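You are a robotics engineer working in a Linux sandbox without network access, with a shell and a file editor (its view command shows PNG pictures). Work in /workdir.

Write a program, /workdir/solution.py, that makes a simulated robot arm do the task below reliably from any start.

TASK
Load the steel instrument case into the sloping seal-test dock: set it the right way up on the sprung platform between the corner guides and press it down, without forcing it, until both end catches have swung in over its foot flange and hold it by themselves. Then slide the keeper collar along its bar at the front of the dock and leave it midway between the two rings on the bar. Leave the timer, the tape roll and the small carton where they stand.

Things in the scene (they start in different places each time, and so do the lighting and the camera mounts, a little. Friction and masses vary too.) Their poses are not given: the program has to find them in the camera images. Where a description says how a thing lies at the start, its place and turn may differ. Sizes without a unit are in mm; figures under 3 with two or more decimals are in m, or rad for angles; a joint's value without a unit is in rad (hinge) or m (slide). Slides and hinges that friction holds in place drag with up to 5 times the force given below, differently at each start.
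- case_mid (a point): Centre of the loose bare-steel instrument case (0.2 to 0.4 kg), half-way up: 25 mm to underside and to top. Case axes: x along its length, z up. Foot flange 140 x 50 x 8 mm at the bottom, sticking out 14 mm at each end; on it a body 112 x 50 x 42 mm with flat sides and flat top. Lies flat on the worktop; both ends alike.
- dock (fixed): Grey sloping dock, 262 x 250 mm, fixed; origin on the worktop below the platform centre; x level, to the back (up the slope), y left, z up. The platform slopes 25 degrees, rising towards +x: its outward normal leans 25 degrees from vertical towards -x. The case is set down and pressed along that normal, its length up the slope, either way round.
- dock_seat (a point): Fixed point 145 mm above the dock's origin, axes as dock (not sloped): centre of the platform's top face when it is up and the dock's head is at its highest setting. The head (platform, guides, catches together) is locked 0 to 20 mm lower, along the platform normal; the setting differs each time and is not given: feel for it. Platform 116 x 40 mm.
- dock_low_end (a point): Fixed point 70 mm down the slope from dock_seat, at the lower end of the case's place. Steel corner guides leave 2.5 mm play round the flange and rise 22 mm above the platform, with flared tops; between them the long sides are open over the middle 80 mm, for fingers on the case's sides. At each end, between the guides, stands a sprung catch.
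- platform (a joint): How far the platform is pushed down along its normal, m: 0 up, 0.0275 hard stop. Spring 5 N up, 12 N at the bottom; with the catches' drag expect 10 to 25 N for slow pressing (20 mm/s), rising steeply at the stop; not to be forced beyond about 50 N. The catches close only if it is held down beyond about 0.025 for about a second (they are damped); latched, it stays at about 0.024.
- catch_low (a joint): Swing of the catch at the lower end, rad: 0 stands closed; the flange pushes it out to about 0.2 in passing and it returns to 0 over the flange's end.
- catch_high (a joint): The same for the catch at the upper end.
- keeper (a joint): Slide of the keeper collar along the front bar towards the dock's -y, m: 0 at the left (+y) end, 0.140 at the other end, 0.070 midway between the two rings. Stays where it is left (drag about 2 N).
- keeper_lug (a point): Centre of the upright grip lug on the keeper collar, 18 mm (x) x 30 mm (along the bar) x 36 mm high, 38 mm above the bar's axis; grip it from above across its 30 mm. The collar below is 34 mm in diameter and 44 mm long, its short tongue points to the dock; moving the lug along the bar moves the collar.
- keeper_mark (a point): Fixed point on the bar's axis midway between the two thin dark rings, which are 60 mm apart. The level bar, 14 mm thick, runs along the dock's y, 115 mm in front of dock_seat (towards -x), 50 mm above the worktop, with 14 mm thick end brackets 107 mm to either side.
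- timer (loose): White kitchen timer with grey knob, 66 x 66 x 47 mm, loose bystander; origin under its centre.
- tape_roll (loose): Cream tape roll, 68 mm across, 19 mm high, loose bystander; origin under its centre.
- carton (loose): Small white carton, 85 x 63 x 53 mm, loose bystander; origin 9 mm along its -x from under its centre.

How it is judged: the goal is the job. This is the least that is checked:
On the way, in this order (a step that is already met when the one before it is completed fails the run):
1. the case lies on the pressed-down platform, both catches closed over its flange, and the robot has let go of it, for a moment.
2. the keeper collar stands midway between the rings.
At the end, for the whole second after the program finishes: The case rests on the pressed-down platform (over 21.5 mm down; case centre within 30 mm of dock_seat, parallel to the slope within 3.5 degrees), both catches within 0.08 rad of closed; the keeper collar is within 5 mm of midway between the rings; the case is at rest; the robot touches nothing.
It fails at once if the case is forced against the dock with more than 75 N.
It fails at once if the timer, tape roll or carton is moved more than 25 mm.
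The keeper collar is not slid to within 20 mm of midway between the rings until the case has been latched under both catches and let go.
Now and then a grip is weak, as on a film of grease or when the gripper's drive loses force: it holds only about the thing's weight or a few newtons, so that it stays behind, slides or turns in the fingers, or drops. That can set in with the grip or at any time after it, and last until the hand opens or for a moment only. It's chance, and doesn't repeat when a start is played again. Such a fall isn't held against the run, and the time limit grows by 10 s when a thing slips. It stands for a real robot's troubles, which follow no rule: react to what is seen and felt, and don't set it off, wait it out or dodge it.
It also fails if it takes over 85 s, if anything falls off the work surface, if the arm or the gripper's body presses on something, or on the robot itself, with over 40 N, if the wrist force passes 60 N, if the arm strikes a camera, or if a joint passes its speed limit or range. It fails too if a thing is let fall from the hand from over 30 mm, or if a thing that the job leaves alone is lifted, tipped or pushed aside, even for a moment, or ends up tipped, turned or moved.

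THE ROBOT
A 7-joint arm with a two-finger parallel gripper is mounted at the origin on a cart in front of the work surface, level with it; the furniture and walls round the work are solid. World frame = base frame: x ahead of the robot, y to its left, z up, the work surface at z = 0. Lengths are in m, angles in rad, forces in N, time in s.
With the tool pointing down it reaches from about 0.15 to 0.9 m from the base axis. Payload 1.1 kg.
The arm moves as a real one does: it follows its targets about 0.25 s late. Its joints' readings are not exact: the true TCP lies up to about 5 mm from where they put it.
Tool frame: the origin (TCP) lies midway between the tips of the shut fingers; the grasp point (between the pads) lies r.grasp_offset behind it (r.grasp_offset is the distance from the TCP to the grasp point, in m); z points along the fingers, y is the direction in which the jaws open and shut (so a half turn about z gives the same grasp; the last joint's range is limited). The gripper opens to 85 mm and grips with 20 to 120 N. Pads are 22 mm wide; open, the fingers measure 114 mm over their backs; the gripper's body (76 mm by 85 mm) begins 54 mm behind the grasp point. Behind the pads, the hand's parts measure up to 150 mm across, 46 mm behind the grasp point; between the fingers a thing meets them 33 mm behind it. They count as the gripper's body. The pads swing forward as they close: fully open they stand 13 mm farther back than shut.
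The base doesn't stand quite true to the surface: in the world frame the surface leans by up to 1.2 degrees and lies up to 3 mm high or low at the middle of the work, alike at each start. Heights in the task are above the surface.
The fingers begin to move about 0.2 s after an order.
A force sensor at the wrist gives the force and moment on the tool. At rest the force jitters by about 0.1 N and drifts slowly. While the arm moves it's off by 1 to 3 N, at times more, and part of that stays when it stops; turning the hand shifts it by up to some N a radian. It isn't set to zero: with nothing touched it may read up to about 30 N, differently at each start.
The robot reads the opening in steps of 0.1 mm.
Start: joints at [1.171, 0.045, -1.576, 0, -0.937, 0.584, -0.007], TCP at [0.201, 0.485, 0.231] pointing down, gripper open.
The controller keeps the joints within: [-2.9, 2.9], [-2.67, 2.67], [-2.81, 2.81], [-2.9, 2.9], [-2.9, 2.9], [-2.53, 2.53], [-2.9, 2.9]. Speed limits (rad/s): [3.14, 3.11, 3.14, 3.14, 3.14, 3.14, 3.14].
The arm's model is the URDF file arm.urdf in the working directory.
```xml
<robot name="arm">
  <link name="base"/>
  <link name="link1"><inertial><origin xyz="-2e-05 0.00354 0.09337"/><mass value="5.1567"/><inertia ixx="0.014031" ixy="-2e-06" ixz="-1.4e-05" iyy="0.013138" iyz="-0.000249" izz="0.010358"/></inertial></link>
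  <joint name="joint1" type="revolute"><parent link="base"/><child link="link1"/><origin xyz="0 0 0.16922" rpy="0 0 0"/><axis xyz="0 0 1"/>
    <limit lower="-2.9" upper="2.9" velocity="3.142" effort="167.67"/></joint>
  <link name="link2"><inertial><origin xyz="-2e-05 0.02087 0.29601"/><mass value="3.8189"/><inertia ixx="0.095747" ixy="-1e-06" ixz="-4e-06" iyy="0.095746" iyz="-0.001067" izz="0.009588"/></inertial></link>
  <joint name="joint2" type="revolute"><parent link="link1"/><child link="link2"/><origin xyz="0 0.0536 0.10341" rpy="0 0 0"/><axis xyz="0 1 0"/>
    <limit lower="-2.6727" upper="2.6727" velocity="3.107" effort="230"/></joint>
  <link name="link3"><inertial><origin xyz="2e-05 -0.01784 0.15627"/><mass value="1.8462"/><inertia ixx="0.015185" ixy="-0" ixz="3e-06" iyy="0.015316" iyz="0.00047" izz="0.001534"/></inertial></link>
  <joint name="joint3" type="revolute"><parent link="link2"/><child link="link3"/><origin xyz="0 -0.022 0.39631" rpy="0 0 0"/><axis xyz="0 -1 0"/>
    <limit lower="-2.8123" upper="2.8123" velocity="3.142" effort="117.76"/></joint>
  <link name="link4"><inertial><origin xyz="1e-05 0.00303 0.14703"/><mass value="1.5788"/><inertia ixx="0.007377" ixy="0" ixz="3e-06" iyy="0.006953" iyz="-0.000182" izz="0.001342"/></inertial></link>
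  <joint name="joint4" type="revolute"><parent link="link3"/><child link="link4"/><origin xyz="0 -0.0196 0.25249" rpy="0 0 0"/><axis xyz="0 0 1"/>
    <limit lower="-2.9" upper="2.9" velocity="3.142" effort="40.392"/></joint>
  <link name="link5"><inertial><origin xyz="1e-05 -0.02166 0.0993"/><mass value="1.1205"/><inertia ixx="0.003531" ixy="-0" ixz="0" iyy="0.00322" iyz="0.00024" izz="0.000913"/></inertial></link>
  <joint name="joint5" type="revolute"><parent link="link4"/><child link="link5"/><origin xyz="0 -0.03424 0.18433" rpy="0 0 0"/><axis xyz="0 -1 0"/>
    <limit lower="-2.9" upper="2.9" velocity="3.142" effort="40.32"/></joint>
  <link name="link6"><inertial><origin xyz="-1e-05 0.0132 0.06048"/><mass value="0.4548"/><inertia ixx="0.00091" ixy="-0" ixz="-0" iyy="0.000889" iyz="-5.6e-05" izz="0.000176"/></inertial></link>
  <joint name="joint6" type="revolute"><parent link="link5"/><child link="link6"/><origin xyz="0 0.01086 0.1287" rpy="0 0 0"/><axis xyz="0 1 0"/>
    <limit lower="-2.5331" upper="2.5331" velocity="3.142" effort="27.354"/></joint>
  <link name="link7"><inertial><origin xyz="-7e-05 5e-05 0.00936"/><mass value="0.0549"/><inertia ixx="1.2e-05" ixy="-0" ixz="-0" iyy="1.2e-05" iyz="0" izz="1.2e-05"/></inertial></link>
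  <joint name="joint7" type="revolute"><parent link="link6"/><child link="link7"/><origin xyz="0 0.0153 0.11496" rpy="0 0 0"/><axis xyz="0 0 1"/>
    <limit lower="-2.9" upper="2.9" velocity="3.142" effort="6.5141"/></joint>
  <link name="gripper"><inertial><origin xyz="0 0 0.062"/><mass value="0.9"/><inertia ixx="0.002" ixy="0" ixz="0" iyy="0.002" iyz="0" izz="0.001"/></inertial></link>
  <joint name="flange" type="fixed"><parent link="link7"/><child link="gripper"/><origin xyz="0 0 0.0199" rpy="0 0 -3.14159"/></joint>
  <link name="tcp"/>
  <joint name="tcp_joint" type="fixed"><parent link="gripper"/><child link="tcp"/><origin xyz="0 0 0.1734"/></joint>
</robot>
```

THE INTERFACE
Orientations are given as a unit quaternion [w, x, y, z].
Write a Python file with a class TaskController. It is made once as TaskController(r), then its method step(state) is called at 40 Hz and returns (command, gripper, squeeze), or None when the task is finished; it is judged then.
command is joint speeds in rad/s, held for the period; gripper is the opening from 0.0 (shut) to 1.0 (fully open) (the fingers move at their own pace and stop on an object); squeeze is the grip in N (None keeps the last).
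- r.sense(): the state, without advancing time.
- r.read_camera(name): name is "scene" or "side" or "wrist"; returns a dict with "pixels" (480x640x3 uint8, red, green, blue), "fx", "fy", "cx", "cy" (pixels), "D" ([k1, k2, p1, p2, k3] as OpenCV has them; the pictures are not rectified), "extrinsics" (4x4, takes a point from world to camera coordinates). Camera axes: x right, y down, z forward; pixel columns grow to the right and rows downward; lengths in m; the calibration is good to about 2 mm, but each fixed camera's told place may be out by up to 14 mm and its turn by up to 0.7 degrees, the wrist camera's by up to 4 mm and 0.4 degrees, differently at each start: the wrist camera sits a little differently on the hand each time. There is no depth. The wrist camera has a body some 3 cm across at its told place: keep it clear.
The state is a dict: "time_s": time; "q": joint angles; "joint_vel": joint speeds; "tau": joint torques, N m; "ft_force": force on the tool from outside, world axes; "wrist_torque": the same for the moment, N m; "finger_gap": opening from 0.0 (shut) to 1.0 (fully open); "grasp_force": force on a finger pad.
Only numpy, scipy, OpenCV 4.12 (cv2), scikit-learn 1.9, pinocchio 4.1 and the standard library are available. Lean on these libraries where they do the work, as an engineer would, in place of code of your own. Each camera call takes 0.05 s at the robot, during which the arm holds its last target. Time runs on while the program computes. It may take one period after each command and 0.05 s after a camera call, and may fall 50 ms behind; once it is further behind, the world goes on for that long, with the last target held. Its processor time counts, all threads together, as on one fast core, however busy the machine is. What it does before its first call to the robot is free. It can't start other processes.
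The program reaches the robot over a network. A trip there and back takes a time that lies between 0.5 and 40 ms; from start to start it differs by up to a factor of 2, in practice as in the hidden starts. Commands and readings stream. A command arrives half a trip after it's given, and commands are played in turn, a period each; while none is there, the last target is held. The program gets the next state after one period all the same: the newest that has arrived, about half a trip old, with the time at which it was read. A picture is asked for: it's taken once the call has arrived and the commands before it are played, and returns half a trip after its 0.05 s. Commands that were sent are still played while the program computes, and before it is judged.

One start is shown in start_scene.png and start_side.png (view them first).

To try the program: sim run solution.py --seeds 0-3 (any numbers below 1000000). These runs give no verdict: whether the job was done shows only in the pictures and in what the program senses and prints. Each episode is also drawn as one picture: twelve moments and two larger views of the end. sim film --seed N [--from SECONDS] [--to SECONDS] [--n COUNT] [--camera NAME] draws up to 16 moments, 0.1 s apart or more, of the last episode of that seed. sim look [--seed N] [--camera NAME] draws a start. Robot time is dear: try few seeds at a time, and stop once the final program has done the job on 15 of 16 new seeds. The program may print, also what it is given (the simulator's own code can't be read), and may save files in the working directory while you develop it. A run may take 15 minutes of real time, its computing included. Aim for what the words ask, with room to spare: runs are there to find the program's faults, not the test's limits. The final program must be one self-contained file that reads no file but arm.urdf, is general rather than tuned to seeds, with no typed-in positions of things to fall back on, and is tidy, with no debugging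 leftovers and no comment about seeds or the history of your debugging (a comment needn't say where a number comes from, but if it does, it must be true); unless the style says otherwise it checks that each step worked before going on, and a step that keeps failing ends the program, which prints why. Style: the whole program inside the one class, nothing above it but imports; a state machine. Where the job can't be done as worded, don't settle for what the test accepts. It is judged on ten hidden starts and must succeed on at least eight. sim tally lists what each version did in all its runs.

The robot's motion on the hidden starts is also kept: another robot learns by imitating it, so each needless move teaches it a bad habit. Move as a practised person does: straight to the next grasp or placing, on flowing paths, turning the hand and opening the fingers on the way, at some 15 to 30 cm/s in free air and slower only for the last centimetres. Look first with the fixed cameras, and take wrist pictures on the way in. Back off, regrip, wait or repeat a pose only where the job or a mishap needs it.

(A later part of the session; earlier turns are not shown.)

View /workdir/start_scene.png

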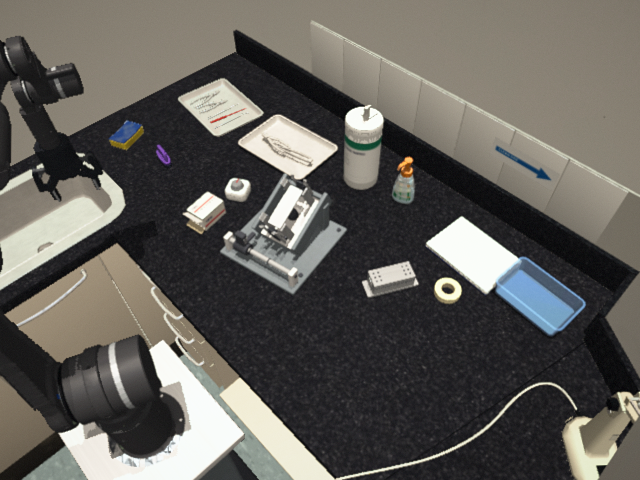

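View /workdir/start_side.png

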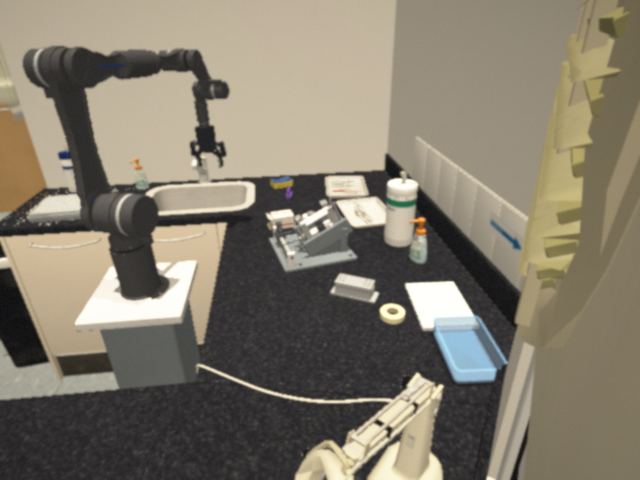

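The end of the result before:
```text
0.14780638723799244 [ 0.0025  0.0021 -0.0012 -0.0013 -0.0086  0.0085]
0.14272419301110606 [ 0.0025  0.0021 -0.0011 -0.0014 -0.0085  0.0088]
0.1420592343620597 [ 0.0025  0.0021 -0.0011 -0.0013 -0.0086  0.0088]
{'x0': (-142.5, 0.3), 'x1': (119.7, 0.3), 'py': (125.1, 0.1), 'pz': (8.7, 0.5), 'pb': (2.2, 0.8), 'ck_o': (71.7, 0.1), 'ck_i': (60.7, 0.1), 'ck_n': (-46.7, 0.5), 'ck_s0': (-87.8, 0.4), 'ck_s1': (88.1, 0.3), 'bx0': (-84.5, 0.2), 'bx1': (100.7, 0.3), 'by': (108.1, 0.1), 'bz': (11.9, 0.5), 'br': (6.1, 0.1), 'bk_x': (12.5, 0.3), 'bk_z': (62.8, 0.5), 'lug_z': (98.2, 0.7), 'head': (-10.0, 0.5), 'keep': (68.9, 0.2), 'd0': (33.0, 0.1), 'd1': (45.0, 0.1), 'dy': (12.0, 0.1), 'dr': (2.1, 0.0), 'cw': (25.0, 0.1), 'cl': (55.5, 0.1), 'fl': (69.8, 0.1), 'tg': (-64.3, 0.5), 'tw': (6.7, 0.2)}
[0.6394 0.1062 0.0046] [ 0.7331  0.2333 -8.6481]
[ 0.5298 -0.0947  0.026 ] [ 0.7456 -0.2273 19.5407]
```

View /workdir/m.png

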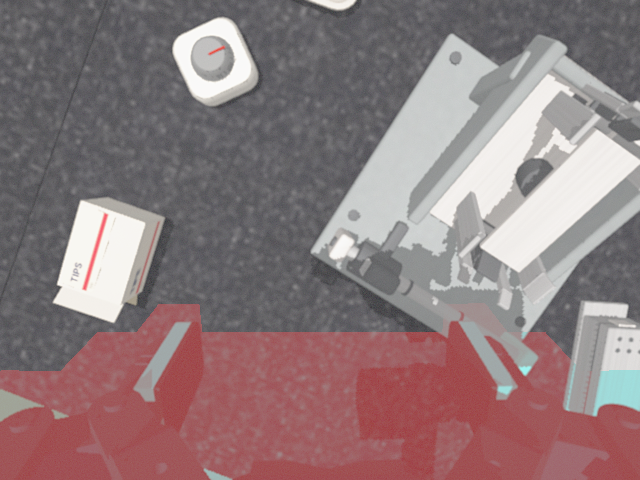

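```bash
cd /workdir; cat > mk0.py <<'E'
s=open('vis.py').read()
vis=s[s.index('    @staticmethod\n    def pose'):s.index('    def __init__')]
for a,b in [('(-144, 118), (-125, 125), (0, 8)','(-142, 120), (-125, 125), (1.5, 8.5)'),('(88, 100), (-60, 60), (-85, -65)','(84, 96), (-60, 60), (-85, -60)'),('(67, 106), dark','(67, 99), dark'),('(-100, -66), (-6, 6)','(-100, -64), (-6.5, 6.5)'),
 ('(60 * s, 72 * s), (-130, -48)','(60.5 * s, 71.7 * s), (-130, -47)'),('(-129, -101), (100 * s, 114 * s), (8, 62)','(-127.5, -102.5), (100 * s, 114 * s), (8, 63)'),('(x, y, 11, 6) for x in (-86, 98)','(x, y, 12, 6) for x in (-84.3, 100.8)'),
 ('(-56, 56), (-25, 25), (-17, 25)','(-55.6, 55.6), (-25, 25), (-17, 25)'),('25, 2.3) for x in (-46, -34, 34, 46) for y in (-14, 0, 14)','25, 2.1) for x in (-45, -33, 33, 45) for y in (-12, 0, 12)'),
 ('(-40, 40), (-45, 45), (-150, -72)','(-38, 38), (-45, 45), (98, 150)'),('(-13, 13), (g * s, (g + 17) * s), (-60, 2 - 13 * gap ** 2)','(-13, 13), (g * s, (g + 14) * s), (13 * gap ** 2 - 2, 66)'),('(-21, 21), (8 * s, 78 * s), (-120, -50)','(-17, 17), ((g - 5) * s, 78 * s), (64, 120)'),
 ('        self.dbg = index, normal, sign, good, offset - J @ step\n',''),('        self.found = found\n','')]:
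    assert a in vis,a; vis=vis.replace(a,b)
head='''import cv2
import numpy as np
import pinocchio as pin


class TaskController:
    """Loads the instrument case into the sloping dock, then centres the keeper collar.

    A state machine: each state is a generator that yields once per control period and returns the next state.
    The hand frame is the tool frame turned half round its x axis, so that z points up the fingers.
    Things are "bodies": a shape made of boxes, a pose, the dock's two slides (head, keeper) and a covariance.
    """

    DT = 0.025
    SLOPE = np.radians(25.0)
    DARK, WORKTOP, PAINT, STEEL = 0.2, 0.1, 0.65, 0.8
    STROKE = 0.085
    CASE_HALF = 0.025
    TRAVEL = 0.0275

    def __init__(self, r):
        cv2.setNumThreads(1)
        self.r = r
        self.model = pin.buildModelFromUrdf("arm.urdf")
        self.data = self.model.createData()
        self.tcp = self.model.getFrameId("tcp")
        self.seat = self.pose((0, 0, 0.145), pitch=-self.SLOPE)
        self.slide_axes = np.array([[0, 0, 0], self.seat[:3, 2], [0, 1, 0]])
        self.dock_shape, self.case_shape = self.build_dock(), self.build_case()
        self.opening, self.squeeze = self.STROKE, 70.0
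        self.speed = 0.0
        self.q = None
        self.tries = {}
        self.held = None
        self.machine = self.run()

    def step(self, state):
        self.state = state
        self.hand = self.forward(state["q"])
        self.gap = state["finger_gap"] * self.STROKE
        if self.q is None:
            self.q, self.posture = state["q"].copy(), state["q"].copy()
            self.target = self.to_vector(self.hand)
            self.force = state["ft_force"].copy()
        self.force += 0.5 * (state["ft_force"] - self.force)
        if next(self.machine, "finished") == "finished":
            return None
        return self.joint_speeds(), self.opening / self.STROKE, self.squeeze

    def run(self):
        state = self.survey
        while state:
            name = state.__name__
            self.tries[name] = self.tries.get(name, 0) + 1
            if self.tries[name] > 4:
                print(f"giving up: step '{name}' keeps failing")
                return
            state = yield from state()

    def report(self, text):
        print(f"{self.state['time_s']:5.1f} s  {text}")

    # ---- states ----

    def survey(self):
        self.mount = None
        pic = self.prepare(self.r.read_camera("scene"))
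        flat = self.spread(0.01, 0.001, 0.003, 0.1, 0.005)
        dock = self.locate(pic, dict(shape=self.dock_shape, T=np.eye(4), slides=np.array([-0.01, 0.07]), cov=flat),
                           np.radians(np.arange(-60, 61, 12)))
        case = self.locate(pic, dict(shape=self.case_shape, T=self.pose((0, 0, 0.025)), slides=np.zeros(2), cov=flat),
                           np.radians(np.arange(0, 180, 15)))
        self.dock = dict(dock, cov=self.spread(0.015, 0.006, 0.012, 0.03, 0.006))
        self.case = dict(case, cov=self.spread(0.015, 0.006, 0.012, 0.05, 0.006))
        self.mount = self.r.read_camera("wrist")["extrinsics"] @ self.hand
        yield
        return self.reach

    def reach(self):
        centre, yaw = self.case["T"][:3, 3], self.to_vector(self.case["T"])[3]
        easy = (self.to_vector(self.dock["T"])[3] + np.arctan2(centre[1], centre[0])) / 2
        if np.cos(yaw - easy) < 0:
            self.case["T"] = self.case["T"] @ self.pose(yaw=np.pi)
        self.opening = 0.076
        up = np.array([0, 0, 1.0])
        lead = (centre - self.target[:3]) * [0.5, 0.5, 0] + 0.03 * up
        yield from self.travel(lambda: self.case["T"] @ self.pose((0, 0, -0.013)), 0 * up, lead, 0.22 * up, 0.06 * up,
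                               looks=(0.5, 0.26, 0.17, 0.10), look=self.look_loose)
        return self.grip

    def look_loose(self):
        pic, hand = self.wrist_picture()
        self.dock = self.track(pic, self.dock, [hand, self.case])
        self.case = self.track(pic, self.case, [hand, self.dock])

    def grip(self):
        self.opening, self.squeeze = 0.0, 70.0
        yield from self.close_fingers()
        self.held = np.linalg.inv(self.hand) @ self.case["T"]
        self.held[1, 3] = 0
        return self.carry

    def look_held(self):
        pic, hand = self.wrist_picture()
        prior = dict(self.case, T=hand["T"] @ self.held, cov=self.spread(0.004, 0.004, 0.02, 0.02, 0.001))
        self.case = self.fit(pic, prior, [hand, self.dock], 0.007)
        if self.case["spots"] > 3.5:
            self.held = np.linalg.inv(hand["T"]) @ self.case["T"]
        self.dock = self.track(pic, self.dock, [hand, self.case])

    def seated(self, height, across=(0, 0)):
        return self.dock["T"] @ self.seat @ self.pose((*across, height + self.CASE_HALF)) @ np.linalg.inv(self.held)

    def carry(self):
        up, normal = np.array([0, 0, 1.0]), (self.dock["T"] @ self.seat)[:3, 2]
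        yield from self.travel(lambda: self.seated(self.dock["slides"][0] + 0.03), 0.04 * up, 0.22 * up, 0.08 * normal,
                               0.025 * normal, end_speed=0.035, looks=(0.34, 0.16, 0.09, 0.045), look=self.look_held)
        return self.press

    def press(self):
        S = self.dock["T"] @ self.seat
        zero = self.force.copy()
        head = self.dock["slides"][0]
        height, across, touch, holding = head + 0.03, np.zeros(2), None, 0.0
        self.mount_y = self.held[1, 3]
        while holding < 1.3:
            f = (self.force - zero) @ S[:3, :3]
            actual = (np.linalg.inv(S) @ self.hand @ self.held)[2, 3] - self.CASE_HALF
            if actual > head + 0.026:
                zero += 0.2 * (self.force - zero)
            if touch is None and f[2] > 4 and actual < head + 0.008:
                touch = actual
                self.report(f"touch {touch:.4f} head {head:.4f}")
            bottom = (head if touch is None else touch) - self.TRAVEL
            fast = 0.035 if height > head else 0.02 if height > bottom + 0.001 else 0.004
            rate = np.clip((32 - f[2]) * (0.002 if height > bottom + 0.001 else 0.0003), -0.02, fast)
            height -= rate * self.DT
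            across += self.DT * np.clip(0.0004 * (f[:2] - np.clip(f[:2], -2.5, 2.5)), -0.01, 0.01)
            if f[2] > 27:
                holding += self.DT
            if actual < bottom - 0.012:
                break
            self.target = self.to_vector(self.seated(height, across))
            self.dbg = np.r_[height, actual, across, f]
            yield
        self.stop_height = actual
        self.speed = 0.0
        self.report(f"stop {actual:.4f}")
        self.dock["slides"] = np.array([actual + self.TRAVEL, self.dock["slides"][1]])
        self.case = dict(self.case, T=self.hand @ self.held @ self.pose((0, 0, 0.0035)))
        self.opening = 0.066
        self.target = self.to_vector(self.seated(actual + 0.002, across))
        while self.gap < 0.058:
            yield
        return self.reach_keeper

    def at_keeper(self, y):
        return self.dock["T"] @ self.pose((-0.115, y - self.mount_y, 0.092), pitch=-0.2) @ self.pose((0, 0, -0.013))

    def look_docked(self):
        pic, hand = self.wrist_picture()
        self.dock = self.track(pic, self.dock, [hand, self.case])
        self.case = self.fit(pic, dict(self.case, cov=self.spread(0.003, 0.005, 0.03, 0.02, 0.001)), [hand, self.dock], 0.005)

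    def reach_keeper(self):
        up, normal = np.array([0, 0, 1.0]), (self.dock["T"] @ self.seat)[:3, 2]
        self.opening = 0.062
        yield from self.travel(lambda: self.at_keeper(self.dock["slides"][1]), 0.045 * normal, 0.04 * normal, 0.08 * up,
                               0.04 * up, looks=(0.23, 0.15, 0.08), look=self.look_docked)
        return self.slide

    def slide(self):
        none, up = np.zeros(3), np.array([0, 0, 1.0])
        self.opening, self.squeeze = 0.0, 40.0
        yield from self.close_fingers()
        yield from self.travel(lambda: self.at_keeper(0.0), none, none, none, none, top_speed=0.1)
        yield from self.wait(0.3)
        self.opening = 0.055
        while self.gap < 0.036:
            yield
        goal = self.pose(0.07 * up) @ self.at_keeper(0.0)
        self.dock["slides"] = np.array([self.dock["slides"][0], 0.0])
        yield from self.travel(lambda: goal, none, none, none, none)
        yield from self.wait(0.2)
        self.look_docked()
        return None

    # ---- motion ----

    def forward(self, q):
        pin.framesForwardKinematics(self.model, self.data, q)
        return self.data.oMf[self.tcp].homogeneous * [1, -1, -1, 1]

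    @staticmethod
    def to_vector(T):
        return np.r_[T[:3, 3], pin.rpy.matrixToRpy(T[:3, :3])[::-1]]

    def joint_speeds(self):
        goal, q = self.pose(self.target[:3], *self.target[3:]), self.q.copy()
        for relax in (0.01 * min(self.speed / 0.2, 1), 0, 0):
            T = self.forward(q)
            error = np.r_[goal[:3, 3] - T[:3, 3], pin.log3(goal[:3, :3] @ T[:3, :3].T)]
            J = pin.computeFrameJacobian(self.model, self.data, q, self.tcp, pin.LOCAL_WORLD_ALIGNED)
            pull = relax * (self.posture - q) * [0, 1, 1, 1, 1, 1, 0]
            q += pull + J.T @ np.linalg.solve(J @ J.T + 1e-5 * np.eye(6), error - J @ pull)
        q = np.clip(q, self.model.lowerPositionLimit + 0.05, self.model.upperPositionLimit - 0.05)
        speeds = (q - self.q) / self.DT
        speeds /= max(1.0, np.abs(speeds).max() / 2.3)
        self.q += speeds * self.DT
        return speeds

    def wait(self, seconds):
        for _ in range(round(seconds / self.DT)):
            yield

    def close_fingers(self):
        gaps = []
        while len(gaps) < 80 and not (len(gaps) > 12 and gaps[0] - gaps[-1] > 0.002 and gaps[-4] - gaps[-1] < 0.0003):
            gaps.append(self.gap)
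            yield

    @staticmethod
    def route(start, goal, leave, lead, tail, arrive):
        a, b = start[:3] + leave, goal[:3] + arrive
        u = np.linspace(0, 1, 41)[:, None]
        curve = (1 - u) ** 3 * a + 3 * u * (1 - u) ** 2 * (a + lead) + 3 * u * u * (1 - u) * (b + tail) + u ** 3 * b
        along = np.r_[0, np.cumsum(np.linalg.norm(np.diff(curve, axis=0), axis=1) + 1e-9)][:, None]
        turned = np.clip(along / along[-1] / 0.85, 0, 1)
        angles = start[3:] + (goal[3:] - start[3:]) * turned ** 2 * (3 - 2 * turned)
        return np.vstack([start, np.c_[curve, angles], goal])

    def travel(self, goal, leave, lead, tail, arrive, top_speed=0.3, end_speed=0.0, looks=(), look=None):
        start, aim, progress, looks = self.target.copy(), self.to_vector(goal()), 0.0, list(looks)
        while True:
            aim += 0.2 * (self.to_vector(goal()) - aim)
            points = self.route(start, aim, leave, lead, tail, arrive)
            knots = np.arange(len(points))
            length = np.r_[0, np.cumsum(np.linalg.norm(np.diff(points, axis=0) * [1, 1, 1, .15, .15, .15], axis=1) + 1e-9)]
            done = np.interp(progress, knots, length)
            left = length[-1] - done
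            self.speed = min(top_speed, self.speed + 0.7 * self.DT, np.sqrt(end_speed ** 2 + 2 * 0.25 * left) + 0.002)
            progress = np.interp(done + self.speed * self.DT, length, knots)
            self.target = np.array([np.interp(progress, knots, column) for column in points.T])
            yield
            if progress >= knots[-1]:
                self.speed = end_speed
                return
            behind = np.linalg.norm(self.hand[:3, 3] - self.target[:3])
            if looks and left + behind < looks[0]:
                looks.pop(0)
                look()

    # ---- vision ----

    @staticmethod
    def spread(level, height, tilt, turn, slide):
        return np.diag(np.array([level, level, height, tilt, tilt, turn, slide, slide]) ** 2)

    def wrist_picture(self):
        pic = self.prepare(self.r.read_camera("wrist"))
        return pic, self.hand_body(np.linalg.inv(pic["extrinsics"]) @ self.mount, self.gap / self.STROKE)

    def track(self, pic, body, others):
        prior = dict(body, cov=body["cov"] + self.spread(0.0015, 0.0015, 0.003, 0.003, 0.0003))
        doubt = np.sqrt(np.diag(prior["cov"])[:2].max())
        seen = self.fit(pic, prior, others, 2.5 * doubt if doubt > 0.004 else 0.0)
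        return seen if seen["match"] > 0.6 else body

'''
open('solution.py','w').write(head+vis.rstrip()+'\n')
E
python mk0.py
cat > devtail.py <<'E'

import pickle, glob, time
Base = TaskController
class TaskController(Base):
    def __init__(s, r):
        s.L=[]; s.F=[]; s.dbg=None; s.t0=None
        Base.__init__(s, r)
    def fit(s, pic, prior, others=(), search=0.0):
        t=time.process_time(); b=Base.fit(s,pic,prior,others,search)
        s.F.append(dict(t=s.state['time_s'],pic=pic,prior=prior,others=others,search=search,out=b,cpu=time.process_time()-t)); return b
    def step(s, st):
        try: out=Base.step(s,st)
        except Exception:
            import traceback; traceback.print_exc(); print(traceback.format_exc()); out=None
        s.L.append(dict(st=st,target=s.target.copy(),hand=s.to_vector(s.hand),dbg=s.dbg,tries=dict(s.tries),open=s.opening)); s.dbg=None
        if out is None or (st['time_s']>80 and not s.t0):
            s.t0=1
            for f in s.F: f['pic'].pop('log',None)
            n=len(glob.glob('/workdir/d/r_*.pkl')); pickle.dump((s.L,s.F,s.mount),open(f'/workdir/d/r_{n}.pkl','wb')); print('log',n)
        return out
E
cat > dev.sh <<'E'
cat solution.py devtail.py $2 > dev.py; sim run dev.py --seeds $1
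E
cat > an.py <<'E'
import sys,pickle,numpy as np,cv2,pinocchio as pin
from solution import TaskController as TC
np.set_printoptions(precision=1,suppress=True,linewidth=170)
v=TC(None)
def show(T): x=v.to_vector(T); return np.r_[x[:3]*1e3,np.degrees(x[3:])]
def overlay(f,im):
    b,pic=f['out'],f['pic']; idx,nr,sg=v.visible_edges(pic,b,f['others'])
    if len(idx)==0: return
    uv=v.project(pic,v.apply(b['T'],v.edge_points(b,idx))); off,st=v.find_edges(pic,uv,nr,sg,2)
    for p,s,g in zip(uv,sg,(abs(off)<1.5)&(st>.07)): cv2.circle(im,tuple(int(x) for x in p*16),20,((0,255,0) if s else (255,200,0)) if g else ((0,0,255) if s else (255,0,255)),-1,cv2.LINE_AA,4)
if __name__=='__main__':
  L,F,M=pickle.load(open(f'd/r_{sys.argv[1]}.pkl','rb')); mode=sys.argv[2] if len(sys.argv)>2 else 'f'
  last={}
  for l in L:
    for k,n in l['tries'].items():
        if last.get(k)!=n: print(f"{k}@{l['st']['time_s']:.1f}",end=' ')
    last=l['tries']
  print()
  if 'f' in mode:
    ims={}
    for f in F:
        b=f['out']; isd=len(b['shape']['tones'])>5; v.prepare(f['pic'])
        im=ims.setdefault(id(f['pic']),f['pic']['pixels'][...,::-1].copy()); overlay(f,im); cv2.putText(im,'%.1f'%f['t'],(5,20),0,.7,(0,255,255),2)
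        ex=''
        if not isd and f['others']: ex=f"inhand {show(np.linalg.inv(f['others'][0]['T'])@b['T'])} indock {show(np.linalg.inv(f['others'][1]['T']@v.seat)@b['T'])}"
        print('%.1f'%f['t'],'dock' if isd else 'case',show(b['T']),b['slides']*1e3 if isd else '','m%.2f s%.1f cpu%d'%(b['match'],b['spots'],f['cpu']*1e3),ex)
    a=list(ims.values()); a+=[a[0]*0]*(-len(a)%4)
    cv2.imwrite('m.png',cv2.resize(np.vstack([np.hstack(a[i:i+4]) for i in range(0,len(a),4)]),None,fx=.8,fy=.8,interpolation=cv2.INTER_AREA))
  if 'p' in mode:
    for l in [l for l in L if l['dbg'] is not None][::3]: print('%.2f'%l['st']['time_s'],l['dbg']*[1e3,1e3,1e3,1e3,1,1,1],(l['target']-l['hand'])[:3]*1e3,'%.1f %.1f'%(l['st']['finger_gap']*85,l['st']['grasp_force']))
  if 't' in mode:
    for l in L[::3]:
      if float(sys.argv[3])<l['st']['time_s']<float(sys.argv[4]): print('%.2f'%l['st']['time_s'],l['hand']*[1e3,1e3,1e3,57.3,57.3,57.3],(l['target']-l['hand'])[:3]*1e3,l['st']['ft_force']-L[0]['st']['ft_force'],'%.1f %.1f'%(l['st']['finger_gap']*85,l['st']['grasp_force']))
E
bash dev.sh 0-0; python an.py 0 fp
```

View /workdir/m.png

```text
seed 0: ran (17.73 s, 0.05 s of it while the program computed)
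  peaks (forces smoothed over 0.04 s; joint_speed as a share of its limit): {'wrist_N': 33.5, 'joint_speed': 0.41}
  printed:
      8.1 s  touch -0.0114 head -0.0098
     11.2 s  stop -0.0381
    log 0
seed 0 drawn, picture: /workdir/pics/film_3_0.png
1 run
survey@0.0 reach@0.2 grip@4.0 carry@4.5 press@6.9 reach_keeper@11.5 slide@13.3 
0.0 dock [640.6 117.5   0.2  -9.   -0.    0. ] [-10.3  71.3] m0.88 s1.9 cpu12 
0.0 dock [756.8 451.8   0.2   9.6   0.   -0. ] [-9.6 70. ] m0.19 s0.0 cpu3 
0.0 dock [893.  470.2   0.    4.8   0.    0. ] [-10.1  70. ] m0.54 s0.4 cpu8 
0.0 case [528.7 -87.6  25.   19.   -0.   -0. ]  m0.91 s9.9 cpu4 
0.0 case [193.  429.3  25.   92.7  -0.   -0. ]  m0.24 s0.0 cpu8 
0.0 case [ 891.6 -494.2   25.1   -4.9   -0.     0. ]  m0.30 s2.6 cpu4 
1.8 dock [637.2 101.4   4.1  -9.3   0.3   0.3] [-10.3  68.5] m0.92 s1.0 cpu8 
1.8 case [524.8 -97.7  26.4  18.7   0.    0. ]  m1.00 s0.0 cpu7 inhand [ -80.1 -325.1 -226.1  -23.2    0.1    0. ] indock [-122.9 -214.5  -77.2   30.4   21.8   11.9]
2.7 dock [637.8 103.7   5.3  -9.2   0.3   0.5] [-10.3  68.4] m0.97 s1.0 cpu4 
2.7 case [526.9 -96.   27.7  18.9  -0.1   0.6]  m1.00 s12.0 cpu8 inhand [  18.5  -96.6 -188.    -1.8   -0.2    0.6] indock [-121.5 -214.6  -76.8   30.4   21.8   12.4]
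3.0 dock [638.3 104.4   5.3  -9.2   0.4   0.6] [-10.3  68.5] m0.98 s1.0 cpu3 
3.0 case [527.5 -95.8  27.8  18.8  -0.2   0.9]  m0.99 s12.0 cpu8 inhand [  10.6  -29.8 -138.2   -0.    -0.3    0.8] indock [-121.4 -215.   -76.6   30.3   21.6   12.5]
3.4 dock [638.6 104.3   5.4  -9.2   0.5   0.7] [-10.3  68.6] m0.94 s0.9 cpu8 
3.4 case [527.6 -95.9  27.4  18.9  -0.2   1. ]  m1.00 s12.0 cpu4 inhand [  0.2  -4.1 -78.7   0.    0.1   0.4] indock [-121.7 -215.1  -76.9   30.4   21.6   12.5]
5.3 case [531.8 -87.9 136.9  14.   -4.7   0.8]  m0.82 s4.2 cpu15 inhand [-1.1 -1.   9.7  0.1 -0.3  0.2] indock [ -73.8 -205.2   21.5   24.4   18.    10.1]
5.3 dock [638.5 104.6   5.5  -9.2   0.5   0.7] [-10.3  68.6] m1.00 s1.0 cpu8 
6.0 case [561.2  19.6 251.6  -6.2 -21.    0.6]  m0.76 s3.9 cpu8 inhand [-1.3 -0.9  9.3 -0.1 -0.2  0.2] indock [-15.9 -93.3 119.6   3.1   3.5   1.2]
6.0 dock [637.5 107.1   6.8  -9.1   0.5   1.1] [-9.7 69.1] m0.95 s2.0 cpu7 
6.3 case [581.5  76.3 251.5  -9.4 -23.6   1.1]  m0.71 s4.1 cpu7 inhand [-1.5 -1.   9.6  0.1  0.1  0.2] indock [ -5.4 -34.7 112.8   0.2   0.9  -0. ]
6.3 dock [637.1 107.7   6.5  -9.1   0.4   1.2] [-9.8 69.1] m0.97 s1.8 cpu3 
6.6 case [603.3 102.6 229.1  -9.6 -24.2   1. ]  m0.69 s3.8 cpu12 inhand [-0.8 -1.5 11.2  0.2  0.2  0. ] indock [ 1.8 -5.6 84.8  0.1  0.4 -0.3]
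6.6 dock [636.8 107.9   6.3  -9.1   0.4   1.3] [-10.6  69.2] m1.00 s1.5 cpu3 
12.1 dock [636.7 107.6   6.   -9.1   0.4   1.3] [-10.6  69.2] m1.00 s0.6 cpu7 
12.1 case [642.2 104.8 142.7  -9.8 -24.3   1.6]  m0.96 s12.0 cpu8 inhand [  3.7  -0.5 -27.9   0.    0.1   0.3] indock [ 1.   1.3 -9.6 -0.1  0.3  0.1]
12.4 dock [636.4 107.2   5.9  -9.1   0.4   1.3] [-10.6  69. ] m0.98 s2.2 cpu8 
12.4 case [642.3 104.3 144.   -9.8 -25.3   1.1]  m1.00 s12.0 cpu15 inhand [ 48.7 -33.2 -65.9   0.1  -6.9  -0.4] indock [ 2.   1.2 -8.4 -0.1 -0.6 -0.3]
12.8 dock [636.1 106.3   6.   -9.1   0.4   1.2] [-10.6   0. ] m0.96 s1.9 cpu16 
12.8 case [642.  103.5 144.   -9.8 -25.3   0.8]  m1.00 s6.0 cpu16 inhand [104.5 -66.2 -34.7  -0.1 -13.6  -0.6] indock [ 1.9  1.1 -8.6 -0.1 -0.7 -0.5]
16.4 dock [636.5 105.9   6.   -9.1   0.4   1.2] [-10.6  -0.1] m0.90 s2.0 cpu7 
16.4 case [642.8 103.3 142.6  -9.8 -25.4   0.9]  m1.00 s6.0 cpu11 inhand [113.8  -2.2 -34.2  -0.  -14.2  -0.5] indock [  1.6   1.3 -10.1  -0.   -0.8  -0.5]
6.88 [19.3 39.2  0.   0.   0.   0.   0. ] [  4.8   0.1 -19.7] 48.9 74.3
6.96 [16.7 33.5  0.   0.  -0.4 -0.   0. ] [  4.4  -0.9 -16.5] 48.9 74.3
7.03 [14.1 28.5  0.   0.  -0.1 -0.1 -0.3] [  4.2  -1.7 -13.8] 48.9 74.3
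7.11 [11.4 24.2  0.   0.  -0.2  0.2 -0. ] [  4.1  -1.8 -12. ] 48.9 74.3
7.18 [ 8.8 20.6  0.   0.  -0.1  0.2  0.1] [  3.9  -1.6 -11.1] 48.9 74.3
7.26 [ 6.2 17.5  0.   0.  -0.1  0.1 -0.3] [  3.8  -1.3 -10.6] 48.9 74.3
7.33 [ 3.6 14.6  0.   0.   0.1 -0.3 -0.2] [  3.6  -1.1 -10.4] 48.9 74.3
7.41 [ 0.9 11.7  0.   0.  -0.  -0.1  0. ] [  3.6  -1.  -10.2] 48.9 74.3
7.48 [-1.7  8.9  0.   0.  -0.   0.1 -0.1] [  3.6  -0.9 -10. ] 48.9 74.3
7.56 [-4.3  6.2  0.   0.   0.1  0.  -0.2] [ 3.6 -0.7 -9.9] 48.9 74.3
7.63 [-6.9  3.5  0.   0.  -0.  -0.2 -0.2] [ 3.6 -0.6 -9.9] 48.9 74.3
7.71 [-9.6  0.8  0.   0.  -0.2 -0.1 -0. ] [ 3.6 -0.6 -9.8] 48.9 74.3
7.78 [-11.4  -1.8   0.    0.    0.    0.1  -0.1] [ 3.2 -0.5 -9.1] 48.9 74.3
7.86 [-12.9  -4.4   0.    0.    0.3  -0.    0. ] [ 2.8 -0.5 -8. ] 48.9 74.3
7.93 [-14.4  -7.    0.    0.    0.1   0.2   0.1] [ 2.4 -0.4 -7.1] 48.9 74.3
8.01 [-15.9  -9.1   0.    0.   -0.5  -0.3   0.3] [ 2.3 -0.3 -6.5] 48.9 74.3
8.08 [-17.4 -10.9   0.    0.   -1.2  -0.2   3.1] [ 2.5 -0.3 -6.1] 48.9 75.0
8.16 [-18.9 -12.3   0.    0.   -1.9  -0.5   5.1] [ 2.4 -0.3 -6.2] 48.9 75.0
8.23 [-20.4 -13.7   0.    0.   -1.6  -0.4   6.6] [ 2.1 -0.4 -6.4] 48.9 75.0
8.31 [-21.9 -15.2   0.    0.   -1.3  -0.6   7.1] [ 1.8 -0.4 -6.5] 48.9 75.0
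8.38 [-23.4 -16.8   0.    0.   -1.2  -0.8   7.9] [ 1.8 -0.4 -6.5] 48.9 75.1
8.46 [-24.9 -18.3   0.    0.   -1.4  -0.7   8.5] [ 1.7 -0.4 -6.5] 48.9 75.2
8.53 [-26.4 -19.9   0.    0.   -1.4  -0.4   8.9] [ 1.7 -0.4 -6.4] 48.9 75.3
8.61 [-27.9 -21.4   0.    0.   -1.4  -0.7   9.4] [ 1.7 -0.4 -6.4] 48.9 75.4
8.68 [-29.4 -22.9   0.    0.   -1.4  -0.9  10. ] [ 1.7 -0.4 -6.4] 48.9 75.5
8.76 [-30.9 -24.3   0.    0.   -1.1  -0.6  10.9] [ 1.7 -0.4 -6.5] 48.9 75.5
8.83 [-32.4 -25.8   0.    0.   -1.3  -0.6   9.4] [ 1.7 -0.4 -6.4] 48.9 75.3
8.91 [-33.9 -27.5   0.    0.   -1.1  -0.7   8.8] [ 1.7 -0.4 -6.3] 48.9 75.3
8.98 [-35.4 -29.    0.    0.   -1.   -0.8   9.2] [ 1.6 -0.4 -6.3] 48.9 75.3
9.06 [-36.9 -30.5   0.    0.   -1.   -0.8   9.7] [ 1.6 -0.4 -6.3] 48.9 75.4
9.13 [-38.  -32.    0.    0.   -0.8  -0.8  10. ] [ 1.5 -0.3 -5.9] 48.9 75.4
9.21 [-38.3 -33.5   0.    0.   -0.7  -0.8   9.7] [ 1.  -0.3 -4.8] 48.9 75.5
9.28 [-38.6 -34.9   0.    0.   -0.6  -0.6  10.3] [ 0.5 -0.2 -3.8] 48.9 75.5
9.36 [-38.9 -36.    0.    0.   -0.4  -0.5  10.2] [ 0.2 -0.2 -3.1] 48.9 75.5
9.43 [-39.2 -36.8   0.    0.   -0.3  -0.5  10.5] [-0.  -0.1 -2.7] 48.9 75.5
9.51 [-39.5 -37.4   0.    0.   -0.3  -0.5  10.6] [-0.1 -0.1 -2.4] 48.9 75.6
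9.58 [-39.8 -37.8   0.    0.   -0.2  -0.6  10.6] [-0.2 -0.1 -2.3] 48.9 75.6
9.66 [-40.1 -38.    0.    0.   -0.9  -0.7  15.9] [-0.1 -0.1 -2.5] 48.9 76.5
9.73 [-40.4 -38.    0.    0.   -1.3  -0.6  18.1] [-0.  -0.1 -2.7] 48.9 76.5
9.81 [-40.7 -38.    0.    0.   -1.7  -1.   22.3] [ 0.1 -0.2 -2.9] 48.9 77.1
9.88 [-40.8 -38.    0.    0.   -2.5  -0.9  25.9] [ 0.1 -0.2 -3. ] 48.9 77.4
9.96 [-40.9 -38.1  -0.    0.   -2.8  -1.   29.1] [ 0.1 -0.2 -3.1] 48.9 77.7
10.03 [-41.  -38.1  -0.    0.   -3.2  -1.3  31.8] [ 0.2 -0.2 -3.1] 48.9 78.0
10.11 [-40.9 -38.1  -0.1   0.   -3.4  -1.4  33.6] [ 0.1 -0.1 -3.1] 48.9 78.1
10.18 [-40.9 -38.1  -0.1   0.   -3.5  -1.4  34.6] [ 0.1 -0.1 -3.1] 48.9 78.2
10.26 [-40.8 -38.1  -0.1   0.   -3.8  -1.   35.1] [-0.  -0.1 -3. ] 48.9 78.2
10.33 [-40.7 -38.1  -0.2   0.   -3.8  -0.9  35.1] [-0.1 -0.1 -3. ] 48.9 78.2
10.41 [-40.7 -38.1  -0.2   0.   -3.9  -0.9  35.2] [-0.2 -0.1 -2.9] 48.9 78.2
10.48 [-40.6 -38.1  -0.2   0.   -3.8  -0.9  35.2] [-0.2 -0.1 -2.8] 48.9 78.2
10.56 [-40.5 -38.1  -0.3   0.   -3.8  -0.9  35.2] [-0.3 -0.1 -2.8] 48.9 78.2
10.63 [-40.5 -38.1  -0.3   0.   -3.8  -0.9  35.2] [-0.3 -0.1 -2.8] 48.9 78.2
10.71 [-40.4 -38.1  -0.4   0.   -3.8  -0.9  35.2] [-0.4 -0.1 -2.7] 48.9 78.2
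10.78 [-40.3 -38.1  -0.4   0.   -3.8  -1.   35.2] [-0.5 -0.1 -2.7] 48.9 78.2
10.86 [-40.2 -38.1  -0.4   0.   -3.8  -0.9  35.2] [-0.5 -0.1 -2.6] 48.9 78.2
10.93 [-40.2 -38.1  -0.5   0.   -3.8  -0.9  35.2] [-0.6 -0.  -2.6] 48.9 78.2
11.01 [-40.1 -38.1  -0.5   0.   -3.8  -0.9  35.2] [-0.7 -0.  -2.5] 48.9 78.2
11.08 [-40.  -38.1  -0.5   0.   -3.8  -1.   35.1] [-0.7 -0.1 -2.5] 48.9 78.2
11.16 [-40.  -38.1  -0.6   0.   -3.8  -0.9  35.2] [-0.8 -0.  -2.4] 48.9 78.2
```

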